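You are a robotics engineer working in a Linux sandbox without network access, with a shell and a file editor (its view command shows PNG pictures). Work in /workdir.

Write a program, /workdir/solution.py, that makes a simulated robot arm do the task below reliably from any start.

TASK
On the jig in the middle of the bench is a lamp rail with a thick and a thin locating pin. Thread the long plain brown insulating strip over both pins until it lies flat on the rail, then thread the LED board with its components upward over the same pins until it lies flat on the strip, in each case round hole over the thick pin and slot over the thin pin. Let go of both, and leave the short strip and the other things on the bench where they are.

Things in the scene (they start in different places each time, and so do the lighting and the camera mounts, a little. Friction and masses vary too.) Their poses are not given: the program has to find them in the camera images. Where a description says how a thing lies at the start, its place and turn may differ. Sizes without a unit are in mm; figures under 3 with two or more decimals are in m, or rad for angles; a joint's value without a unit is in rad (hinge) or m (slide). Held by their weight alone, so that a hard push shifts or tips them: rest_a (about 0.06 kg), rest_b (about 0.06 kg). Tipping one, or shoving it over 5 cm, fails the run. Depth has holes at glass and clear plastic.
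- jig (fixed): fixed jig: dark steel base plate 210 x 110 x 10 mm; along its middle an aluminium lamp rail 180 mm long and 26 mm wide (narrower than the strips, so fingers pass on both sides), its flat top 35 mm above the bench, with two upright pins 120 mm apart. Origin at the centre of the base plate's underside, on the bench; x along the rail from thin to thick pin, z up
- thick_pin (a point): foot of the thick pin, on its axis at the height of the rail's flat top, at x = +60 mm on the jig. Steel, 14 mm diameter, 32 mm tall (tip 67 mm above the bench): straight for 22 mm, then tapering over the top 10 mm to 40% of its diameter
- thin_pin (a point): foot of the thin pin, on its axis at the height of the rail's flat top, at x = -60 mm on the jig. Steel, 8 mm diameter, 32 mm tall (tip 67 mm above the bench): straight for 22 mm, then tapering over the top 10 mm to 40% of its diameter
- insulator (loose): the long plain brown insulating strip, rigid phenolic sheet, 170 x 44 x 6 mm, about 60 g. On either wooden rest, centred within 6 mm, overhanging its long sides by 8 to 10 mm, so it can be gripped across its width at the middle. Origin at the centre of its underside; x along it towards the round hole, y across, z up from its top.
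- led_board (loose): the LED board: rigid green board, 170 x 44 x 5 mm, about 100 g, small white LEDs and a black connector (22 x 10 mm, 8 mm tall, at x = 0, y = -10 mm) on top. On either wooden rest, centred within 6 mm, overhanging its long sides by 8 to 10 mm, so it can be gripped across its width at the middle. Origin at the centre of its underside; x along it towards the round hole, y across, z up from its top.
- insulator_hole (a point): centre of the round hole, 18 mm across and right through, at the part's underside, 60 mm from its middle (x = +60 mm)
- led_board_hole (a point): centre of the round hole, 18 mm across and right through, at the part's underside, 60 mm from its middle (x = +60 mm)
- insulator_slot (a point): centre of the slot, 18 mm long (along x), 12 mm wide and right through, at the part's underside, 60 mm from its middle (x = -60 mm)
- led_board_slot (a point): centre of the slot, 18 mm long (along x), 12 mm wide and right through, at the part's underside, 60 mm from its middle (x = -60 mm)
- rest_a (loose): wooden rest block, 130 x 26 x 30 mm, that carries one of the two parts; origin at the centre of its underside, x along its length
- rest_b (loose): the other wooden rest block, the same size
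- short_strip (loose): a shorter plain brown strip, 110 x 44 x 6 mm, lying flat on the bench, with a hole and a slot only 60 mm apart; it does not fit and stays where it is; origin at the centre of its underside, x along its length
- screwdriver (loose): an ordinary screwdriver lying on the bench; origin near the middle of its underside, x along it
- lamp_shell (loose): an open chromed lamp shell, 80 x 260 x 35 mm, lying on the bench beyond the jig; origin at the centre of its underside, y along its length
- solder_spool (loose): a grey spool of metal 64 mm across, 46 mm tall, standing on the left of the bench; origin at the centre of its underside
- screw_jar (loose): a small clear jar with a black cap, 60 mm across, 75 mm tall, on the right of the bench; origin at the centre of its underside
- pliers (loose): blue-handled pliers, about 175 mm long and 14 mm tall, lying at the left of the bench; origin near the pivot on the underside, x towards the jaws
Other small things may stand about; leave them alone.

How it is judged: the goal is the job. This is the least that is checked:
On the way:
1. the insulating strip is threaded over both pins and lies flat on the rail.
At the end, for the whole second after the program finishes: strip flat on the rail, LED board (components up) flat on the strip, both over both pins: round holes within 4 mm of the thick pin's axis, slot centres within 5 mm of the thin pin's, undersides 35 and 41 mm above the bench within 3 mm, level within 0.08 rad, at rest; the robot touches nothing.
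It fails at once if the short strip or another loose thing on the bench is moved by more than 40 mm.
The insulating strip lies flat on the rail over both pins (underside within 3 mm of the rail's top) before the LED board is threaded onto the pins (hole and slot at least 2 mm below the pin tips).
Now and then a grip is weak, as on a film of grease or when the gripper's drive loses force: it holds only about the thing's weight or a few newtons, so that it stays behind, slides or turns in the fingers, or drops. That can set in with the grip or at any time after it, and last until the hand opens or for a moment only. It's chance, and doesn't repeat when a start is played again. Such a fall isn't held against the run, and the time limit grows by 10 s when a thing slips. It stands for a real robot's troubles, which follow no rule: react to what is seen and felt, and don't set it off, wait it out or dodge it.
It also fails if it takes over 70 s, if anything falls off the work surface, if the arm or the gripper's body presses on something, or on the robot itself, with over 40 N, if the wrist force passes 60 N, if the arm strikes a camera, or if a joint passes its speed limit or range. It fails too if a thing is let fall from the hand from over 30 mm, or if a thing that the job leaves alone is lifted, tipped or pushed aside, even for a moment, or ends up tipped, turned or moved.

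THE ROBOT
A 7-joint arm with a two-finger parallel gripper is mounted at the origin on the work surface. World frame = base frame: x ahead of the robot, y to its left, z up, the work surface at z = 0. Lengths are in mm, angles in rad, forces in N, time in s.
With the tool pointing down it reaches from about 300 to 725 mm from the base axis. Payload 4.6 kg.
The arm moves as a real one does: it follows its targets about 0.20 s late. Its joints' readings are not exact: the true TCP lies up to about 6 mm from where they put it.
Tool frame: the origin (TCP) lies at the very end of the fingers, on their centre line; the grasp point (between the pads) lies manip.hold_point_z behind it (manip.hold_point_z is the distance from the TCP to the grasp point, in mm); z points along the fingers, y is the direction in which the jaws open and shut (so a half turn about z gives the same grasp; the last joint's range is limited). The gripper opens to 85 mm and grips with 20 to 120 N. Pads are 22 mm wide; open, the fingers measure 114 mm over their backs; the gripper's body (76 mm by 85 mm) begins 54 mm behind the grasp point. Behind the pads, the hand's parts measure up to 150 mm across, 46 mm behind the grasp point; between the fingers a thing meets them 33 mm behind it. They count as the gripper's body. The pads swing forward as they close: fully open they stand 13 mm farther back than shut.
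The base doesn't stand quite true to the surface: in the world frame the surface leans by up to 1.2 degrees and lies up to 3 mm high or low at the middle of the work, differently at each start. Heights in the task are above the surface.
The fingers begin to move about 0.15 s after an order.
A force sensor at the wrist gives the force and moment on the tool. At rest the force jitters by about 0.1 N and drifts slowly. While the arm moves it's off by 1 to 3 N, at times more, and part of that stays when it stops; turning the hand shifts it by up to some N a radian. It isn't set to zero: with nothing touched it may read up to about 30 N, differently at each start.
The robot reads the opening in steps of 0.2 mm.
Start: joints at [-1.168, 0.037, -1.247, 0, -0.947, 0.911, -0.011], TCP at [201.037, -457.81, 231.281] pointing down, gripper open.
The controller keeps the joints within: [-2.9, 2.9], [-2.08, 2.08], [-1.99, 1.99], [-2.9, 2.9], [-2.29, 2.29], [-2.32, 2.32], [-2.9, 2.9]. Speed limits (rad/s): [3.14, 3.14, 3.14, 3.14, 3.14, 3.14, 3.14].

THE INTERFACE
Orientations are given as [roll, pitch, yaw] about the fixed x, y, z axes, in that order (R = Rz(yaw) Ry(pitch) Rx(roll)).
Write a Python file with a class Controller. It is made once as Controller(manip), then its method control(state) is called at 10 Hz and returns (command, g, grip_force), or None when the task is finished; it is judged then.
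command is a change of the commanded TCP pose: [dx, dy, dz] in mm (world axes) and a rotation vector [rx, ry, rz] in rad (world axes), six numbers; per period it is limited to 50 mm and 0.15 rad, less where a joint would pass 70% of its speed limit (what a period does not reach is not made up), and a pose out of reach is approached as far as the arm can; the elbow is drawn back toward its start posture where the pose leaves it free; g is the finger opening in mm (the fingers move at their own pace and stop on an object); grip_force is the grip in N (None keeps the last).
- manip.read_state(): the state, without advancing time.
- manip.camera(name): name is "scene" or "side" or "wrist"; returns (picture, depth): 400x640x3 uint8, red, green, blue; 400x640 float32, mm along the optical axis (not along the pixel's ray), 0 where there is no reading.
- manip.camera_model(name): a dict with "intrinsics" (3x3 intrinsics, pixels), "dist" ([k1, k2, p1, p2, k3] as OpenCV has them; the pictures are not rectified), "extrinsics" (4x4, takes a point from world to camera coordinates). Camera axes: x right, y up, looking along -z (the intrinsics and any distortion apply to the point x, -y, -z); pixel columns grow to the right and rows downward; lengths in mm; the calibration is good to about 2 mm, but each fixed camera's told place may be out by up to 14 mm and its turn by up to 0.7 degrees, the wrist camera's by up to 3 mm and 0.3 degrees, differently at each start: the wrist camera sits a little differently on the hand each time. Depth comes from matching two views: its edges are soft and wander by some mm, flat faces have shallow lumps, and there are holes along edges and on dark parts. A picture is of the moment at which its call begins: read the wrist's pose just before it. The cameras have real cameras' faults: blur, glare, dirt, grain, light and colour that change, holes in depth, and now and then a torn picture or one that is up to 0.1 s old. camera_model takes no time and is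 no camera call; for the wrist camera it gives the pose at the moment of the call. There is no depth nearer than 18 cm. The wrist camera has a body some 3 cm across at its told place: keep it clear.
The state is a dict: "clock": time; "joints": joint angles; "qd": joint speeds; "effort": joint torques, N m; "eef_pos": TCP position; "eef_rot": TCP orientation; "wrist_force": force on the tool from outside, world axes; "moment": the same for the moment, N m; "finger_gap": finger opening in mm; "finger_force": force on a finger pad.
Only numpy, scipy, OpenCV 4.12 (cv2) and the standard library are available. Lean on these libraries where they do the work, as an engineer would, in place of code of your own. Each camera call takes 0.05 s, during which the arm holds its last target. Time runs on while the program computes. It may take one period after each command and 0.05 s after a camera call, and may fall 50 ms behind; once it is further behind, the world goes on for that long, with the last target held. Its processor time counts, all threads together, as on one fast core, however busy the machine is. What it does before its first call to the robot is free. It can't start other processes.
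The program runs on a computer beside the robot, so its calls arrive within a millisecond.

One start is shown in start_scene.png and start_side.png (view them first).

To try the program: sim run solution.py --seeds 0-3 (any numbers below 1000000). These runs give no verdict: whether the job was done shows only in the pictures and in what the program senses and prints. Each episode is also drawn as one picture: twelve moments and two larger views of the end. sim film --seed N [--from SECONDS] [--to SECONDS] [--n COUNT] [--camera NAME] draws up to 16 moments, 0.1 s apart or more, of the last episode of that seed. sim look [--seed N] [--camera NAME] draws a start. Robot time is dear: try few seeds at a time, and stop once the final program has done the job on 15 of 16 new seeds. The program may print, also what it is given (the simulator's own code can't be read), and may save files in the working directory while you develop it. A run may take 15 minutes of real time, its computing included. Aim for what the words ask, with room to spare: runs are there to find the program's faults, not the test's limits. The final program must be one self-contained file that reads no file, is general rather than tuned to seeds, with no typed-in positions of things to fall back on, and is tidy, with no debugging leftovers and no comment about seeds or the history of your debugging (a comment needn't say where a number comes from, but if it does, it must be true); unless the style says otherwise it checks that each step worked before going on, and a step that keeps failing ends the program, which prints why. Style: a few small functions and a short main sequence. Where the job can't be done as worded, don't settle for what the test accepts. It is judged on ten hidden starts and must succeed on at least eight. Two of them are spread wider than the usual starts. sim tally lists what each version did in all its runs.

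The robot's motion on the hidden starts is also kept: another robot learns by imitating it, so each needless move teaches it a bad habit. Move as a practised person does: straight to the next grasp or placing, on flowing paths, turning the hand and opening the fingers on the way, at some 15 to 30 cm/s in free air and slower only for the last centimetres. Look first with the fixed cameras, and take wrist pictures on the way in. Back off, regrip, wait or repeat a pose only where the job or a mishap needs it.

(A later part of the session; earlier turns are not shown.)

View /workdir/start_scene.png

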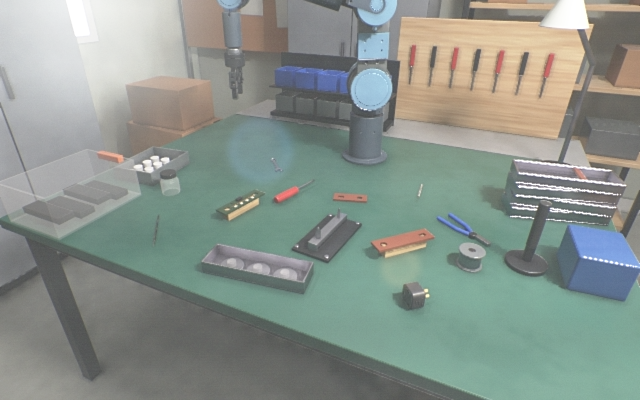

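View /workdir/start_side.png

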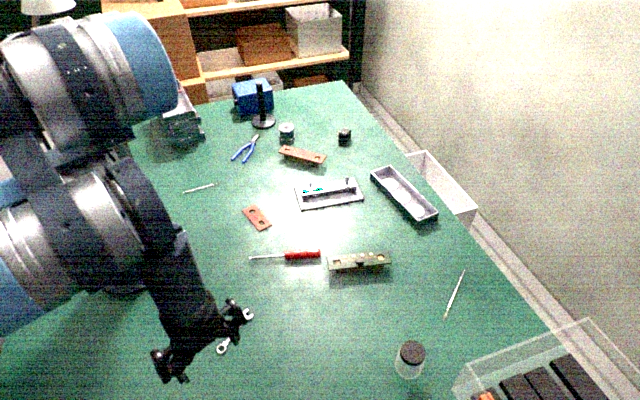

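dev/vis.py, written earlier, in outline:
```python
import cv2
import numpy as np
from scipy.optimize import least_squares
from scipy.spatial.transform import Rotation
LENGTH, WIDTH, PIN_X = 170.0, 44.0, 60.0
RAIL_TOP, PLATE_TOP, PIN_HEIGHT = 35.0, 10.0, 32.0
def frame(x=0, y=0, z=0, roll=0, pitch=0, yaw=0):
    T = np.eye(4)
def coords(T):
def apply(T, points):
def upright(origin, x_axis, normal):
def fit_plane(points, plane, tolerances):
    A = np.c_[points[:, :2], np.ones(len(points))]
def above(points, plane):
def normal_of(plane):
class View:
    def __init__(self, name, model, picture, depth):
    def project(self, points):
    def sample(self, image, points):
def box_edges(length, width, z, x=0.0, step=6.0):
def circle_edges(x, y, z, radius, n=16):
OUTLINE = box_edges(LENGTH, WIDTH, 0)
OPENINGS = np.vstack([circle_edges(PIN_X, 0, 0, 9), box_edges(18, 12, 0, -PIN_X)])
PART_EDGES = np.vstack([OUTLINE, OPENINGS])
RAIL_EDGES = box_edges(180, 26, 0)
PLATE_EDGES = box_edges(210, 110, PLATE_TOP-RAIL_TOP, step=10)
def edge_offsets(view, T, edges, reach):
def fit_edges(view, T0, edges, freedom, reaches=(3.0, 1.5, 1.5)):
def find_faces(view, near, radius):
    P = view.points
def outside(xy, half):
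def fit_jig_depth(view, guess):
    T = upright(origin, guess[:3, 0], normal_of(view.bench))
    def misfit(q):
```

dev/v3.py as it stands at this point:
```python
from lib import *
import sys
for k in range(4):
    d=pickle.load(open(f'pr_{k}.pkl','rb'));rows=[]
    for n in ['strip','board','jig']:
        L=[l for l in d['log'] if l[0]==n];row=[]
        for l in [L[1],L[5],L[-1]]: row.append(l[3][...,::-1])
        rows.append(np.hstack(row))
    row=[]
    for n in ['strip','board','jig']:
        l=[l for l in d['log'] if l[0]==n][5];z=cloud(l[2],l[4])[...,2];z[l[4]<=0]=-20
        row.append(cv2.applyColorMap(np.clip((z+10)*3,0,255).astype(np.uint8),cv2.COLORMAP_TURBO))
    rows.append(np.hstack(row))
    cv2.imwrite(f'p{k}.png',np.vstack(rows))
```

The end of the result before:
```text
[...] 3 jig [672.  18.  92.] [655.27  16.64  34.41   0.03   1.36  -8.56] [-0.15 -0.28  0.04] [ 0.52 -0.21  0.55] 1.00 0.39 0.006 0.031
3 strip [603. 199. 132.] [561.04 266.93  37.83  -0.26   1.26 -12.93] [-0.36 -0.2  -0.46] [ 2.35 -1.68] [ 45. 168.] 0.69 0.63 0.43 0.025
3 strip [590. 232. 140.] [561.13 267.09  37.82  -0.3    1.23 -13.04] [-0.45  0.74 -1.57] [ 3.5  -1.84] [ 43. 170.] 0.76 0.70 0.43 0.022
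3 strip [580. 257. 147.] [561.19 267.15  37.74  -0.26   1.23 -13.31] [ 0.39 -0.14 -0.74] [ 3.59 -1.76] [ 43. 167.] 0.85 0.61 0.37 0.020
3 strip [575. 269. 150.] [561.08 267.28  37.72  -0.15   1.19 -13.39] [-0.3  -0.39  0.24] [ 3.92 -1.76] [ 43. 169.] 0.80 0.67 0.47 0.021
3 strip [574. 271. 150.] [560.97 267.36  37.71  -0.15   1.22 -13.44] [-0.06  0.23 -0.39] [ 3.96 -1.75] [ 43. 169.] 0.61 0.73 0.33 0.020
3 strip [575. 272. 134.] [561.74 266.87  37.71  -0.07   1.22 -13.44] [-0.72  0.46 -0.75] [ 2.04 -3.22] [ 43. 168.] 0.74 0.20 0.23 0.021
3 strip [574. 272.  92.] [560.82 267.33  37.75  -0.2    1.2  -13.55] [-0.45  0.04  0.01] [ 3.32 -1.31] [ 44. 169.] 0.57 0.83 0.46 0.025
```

```bash
cd /workdir/dev; cat > t2.py <<'E'
from vis import *
import pickle
np.set_printoptions(precision=2,suppress=True,linewidth=200)
ims=[]
for k in range(4):
    d=pickle.load(open(f'pr_{k}.pkl','rb'))
    for n in ['strip','board','jig']:
        tag,st,m,im,dep=[l for l in d['log'] if l[0]==n][-1];v=View('',m,im,dep);g=d['seq'][tag]
        if n=='jig': T,_=fit_jig_depth(v,frame(*g[1],35,yaw=g[2]));E=RAIL_EDGES;O=E
        else:
            T=find_faces(v,g[1],150)[0][0];E=PART_EDGES;O=OUTLINE
            if T[:2,0]@[np.cos(g[2]),np.sin(g[2])]<0:T=T@frame(yaw=np.pi)
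        T,_=fit_edges(v,T,E,[3,3,.05,.001,.001,.05])
        out=[]
        for gam in (.5,1,2.2):
            v.colour=cv2.GaussianBlur((cv2.medianBlur(im,3).astype(np.float32)/128)**gam*11,(0,0),.8)
            o,s=edge_offsets(v,T,O,2.5)
            out.append([np.median(o[O[:,i]==sg]) for i in (3,4) for sg in (1,-1)])
        print(k,n,*np.array(out))
        x,y=np.mgrid[95:-95:-.2,32:-32:-.2];C=np.nan_to_num(v.sample(im.astype(np.float32),apply(T,np.dstack([x,y,0*x])))).astype(np.uint8)[...,::-1].copy()
        for e in E: cv2.circle(C,(int((32-e[1])*5),int((95-e[0])*5)),1,(255,0,0),-1)
        ims.append(C)
cv2.imwrite('a.png',np.vstack([np.hstack(ims[:6]),np.hstack(ims[6:])]))
E
python3 t2.py
```

View /workdir/dev/a.png

```text
0 strip [0.8  0.97 0.05 1.25] [ 0.73  0.86 -0.02  1.13] [ 0.54  0.63 -0.21  0.88]
0 board [0.46 0.25 0.27 0.27] [0.42 0.25 0.28 0.25] [0.29 0.26 0.3  0.21]
0 jig [0.69 0.92 0.62 0.54] [0.56 0.88 0.59 0.37] [0.32 0.78 0.53 0.08]
1 strip [0.77 0.82 0.09 1.12] [0.68 0.62 0.03 0.95] [ 0.49  0.31 -0.13  0.66]
1 board [0.19 0.24 0.19 0.53] [0.2  0.27 0.21 0.46] [0.21 0.32 0.24 0.3 ]
1 jig [0.43 0.27 0.6  0.48] [0.22 0.19 0.54 0.22] [-0.14 -0.06  0.39 -0.22]
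2 strip [0.11 0.83 0.11 1.15] [0.03 0.77 0.   0.91] [-0.21  0.36 -0.26  0.52]
2 board [-0.01  0.05  0.33  0.22] [0.04 0.2  0.38 0.14] [ 0.26  0.27  0.5  -0.11]
2 jig [-0.04 -0.05  0.3   0.27] [-0.25 -0.13  0.08 -0.03] [-0.64 -0.56 -0.31 -0.62]
3 strip [0.99 0.26 0.26 0.79] [0.85 0.23 0.22 0.65] [0.61 0.01 0.09 0.4 ]
3 board [ 0.04 -0.69  0.2   0.32] [-0.33 -0.7   0.2   0.3 ] [-0.61 -0.93  0.28  0.2 ]
3 jig [0.11 0.15 0.3  0.2 ] [-0.02  0.02  0.25  0.04] [-0.48 -0.15  0.15 -0.19]
```

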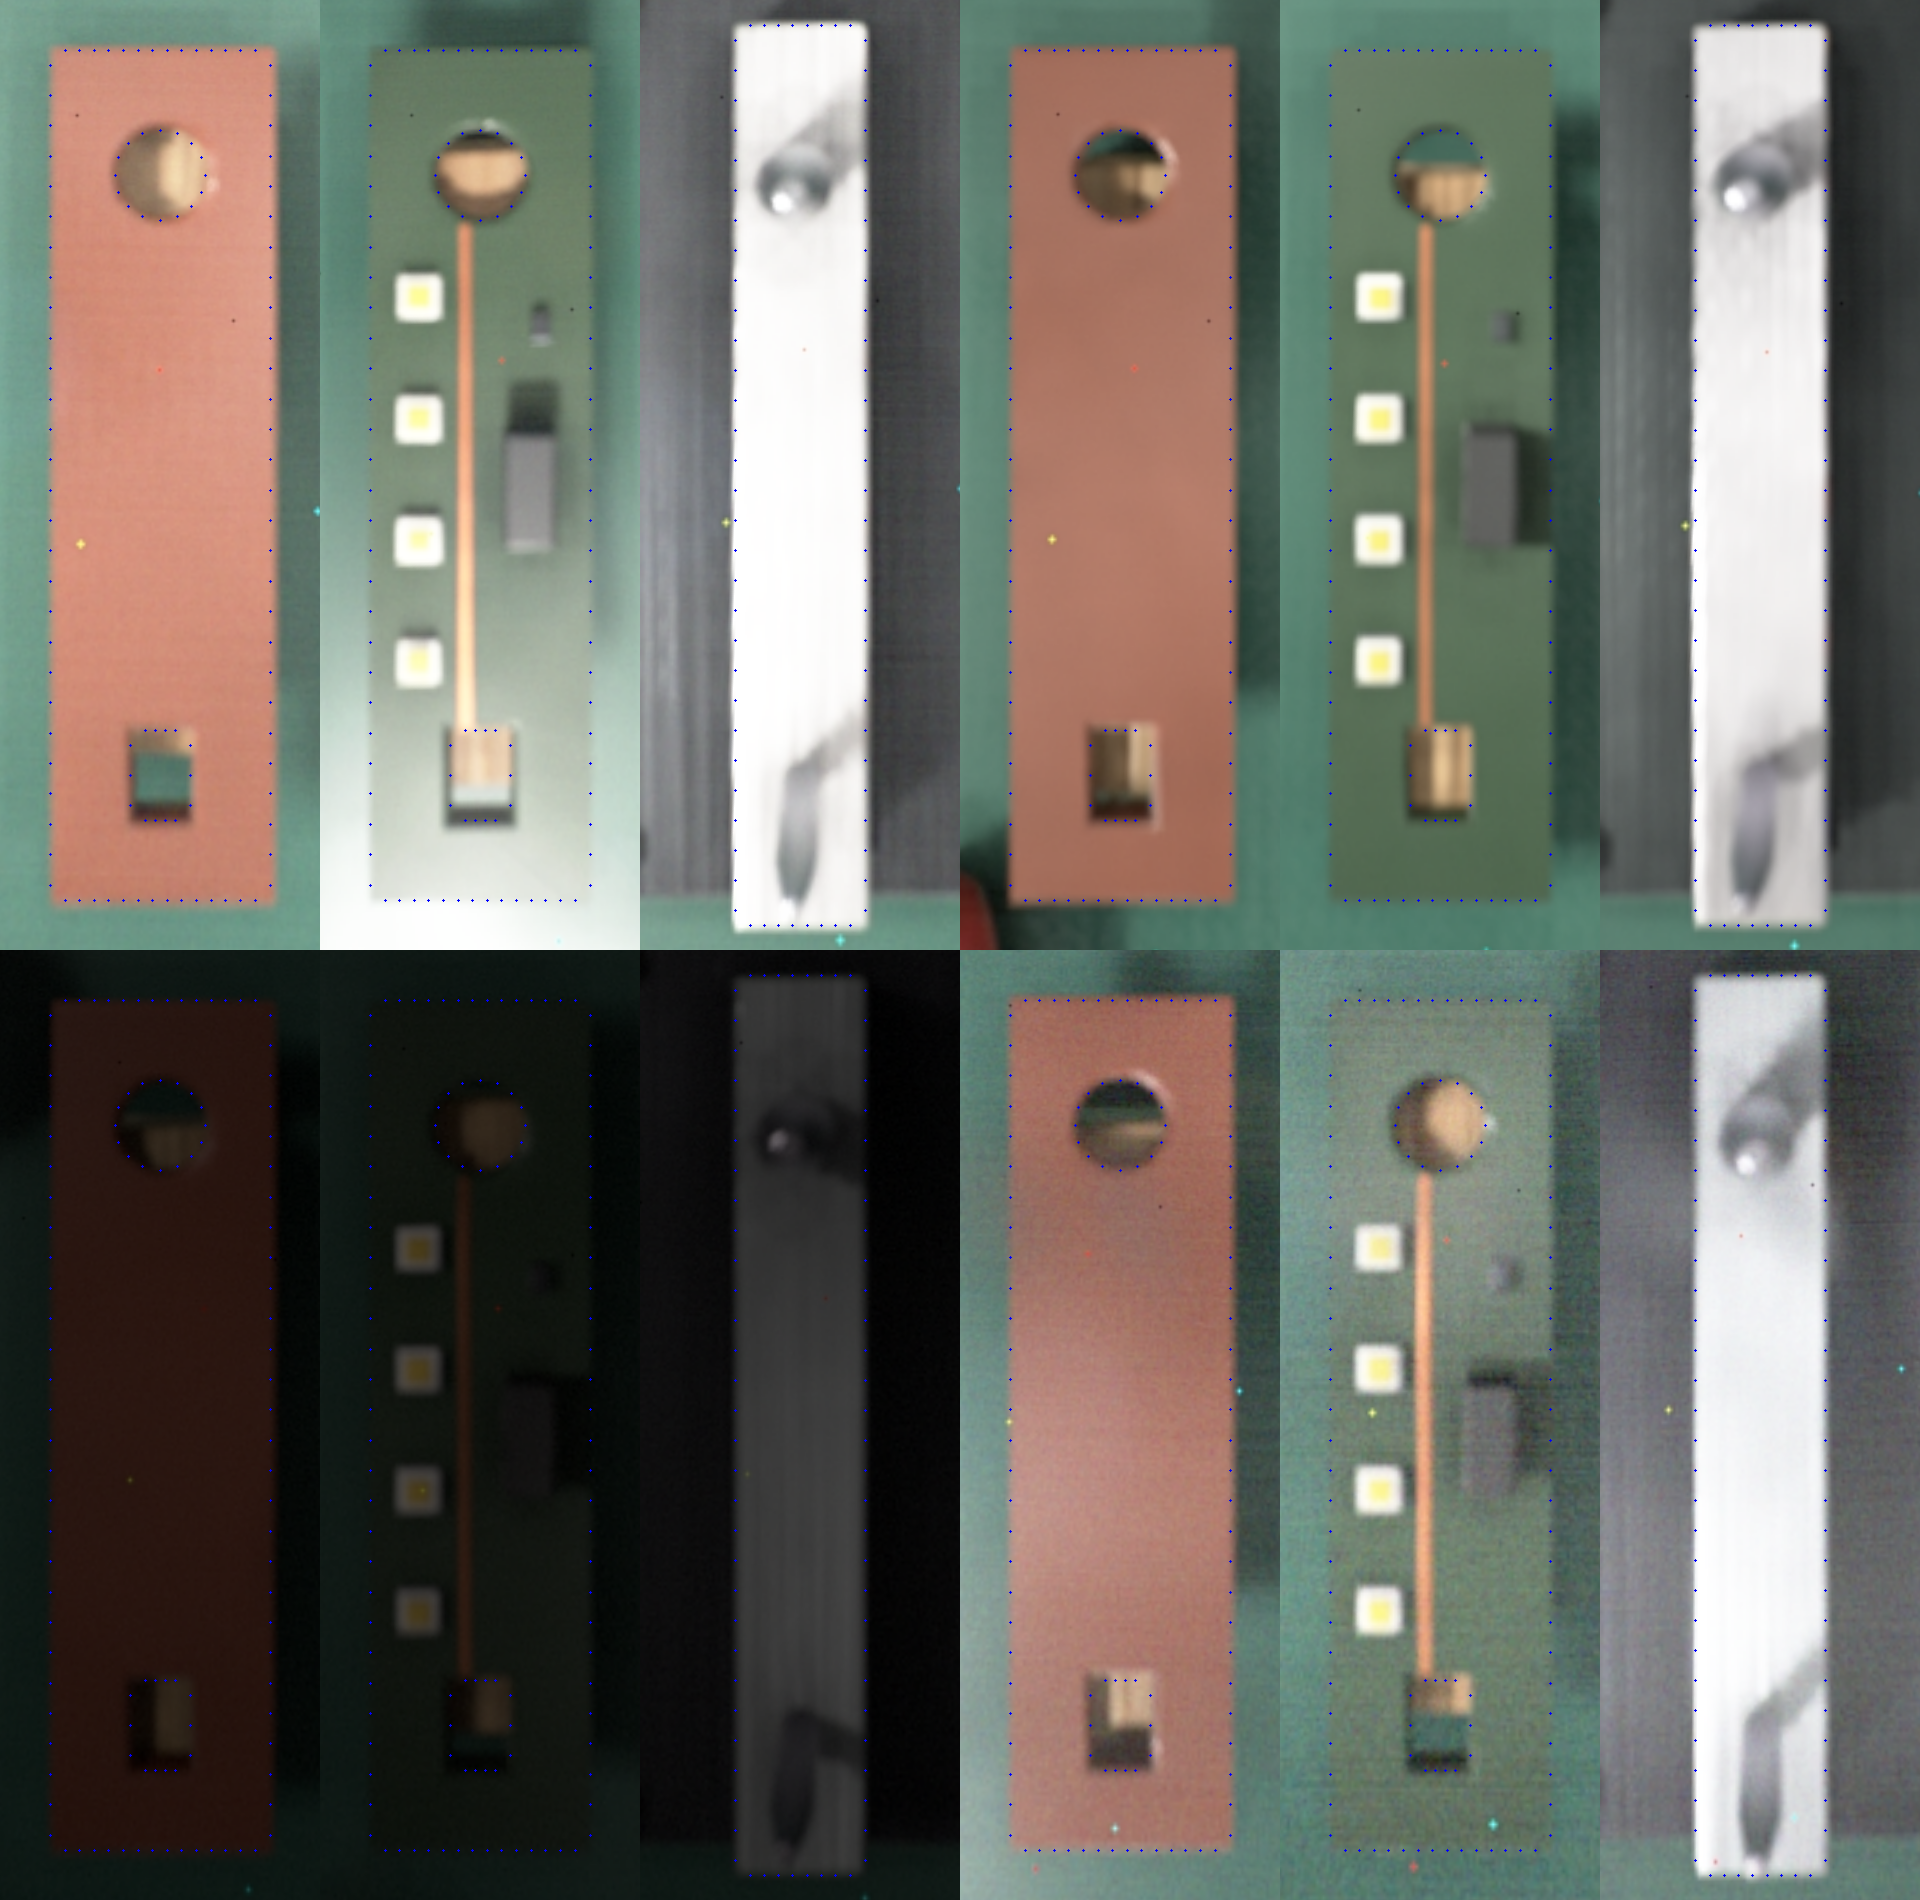

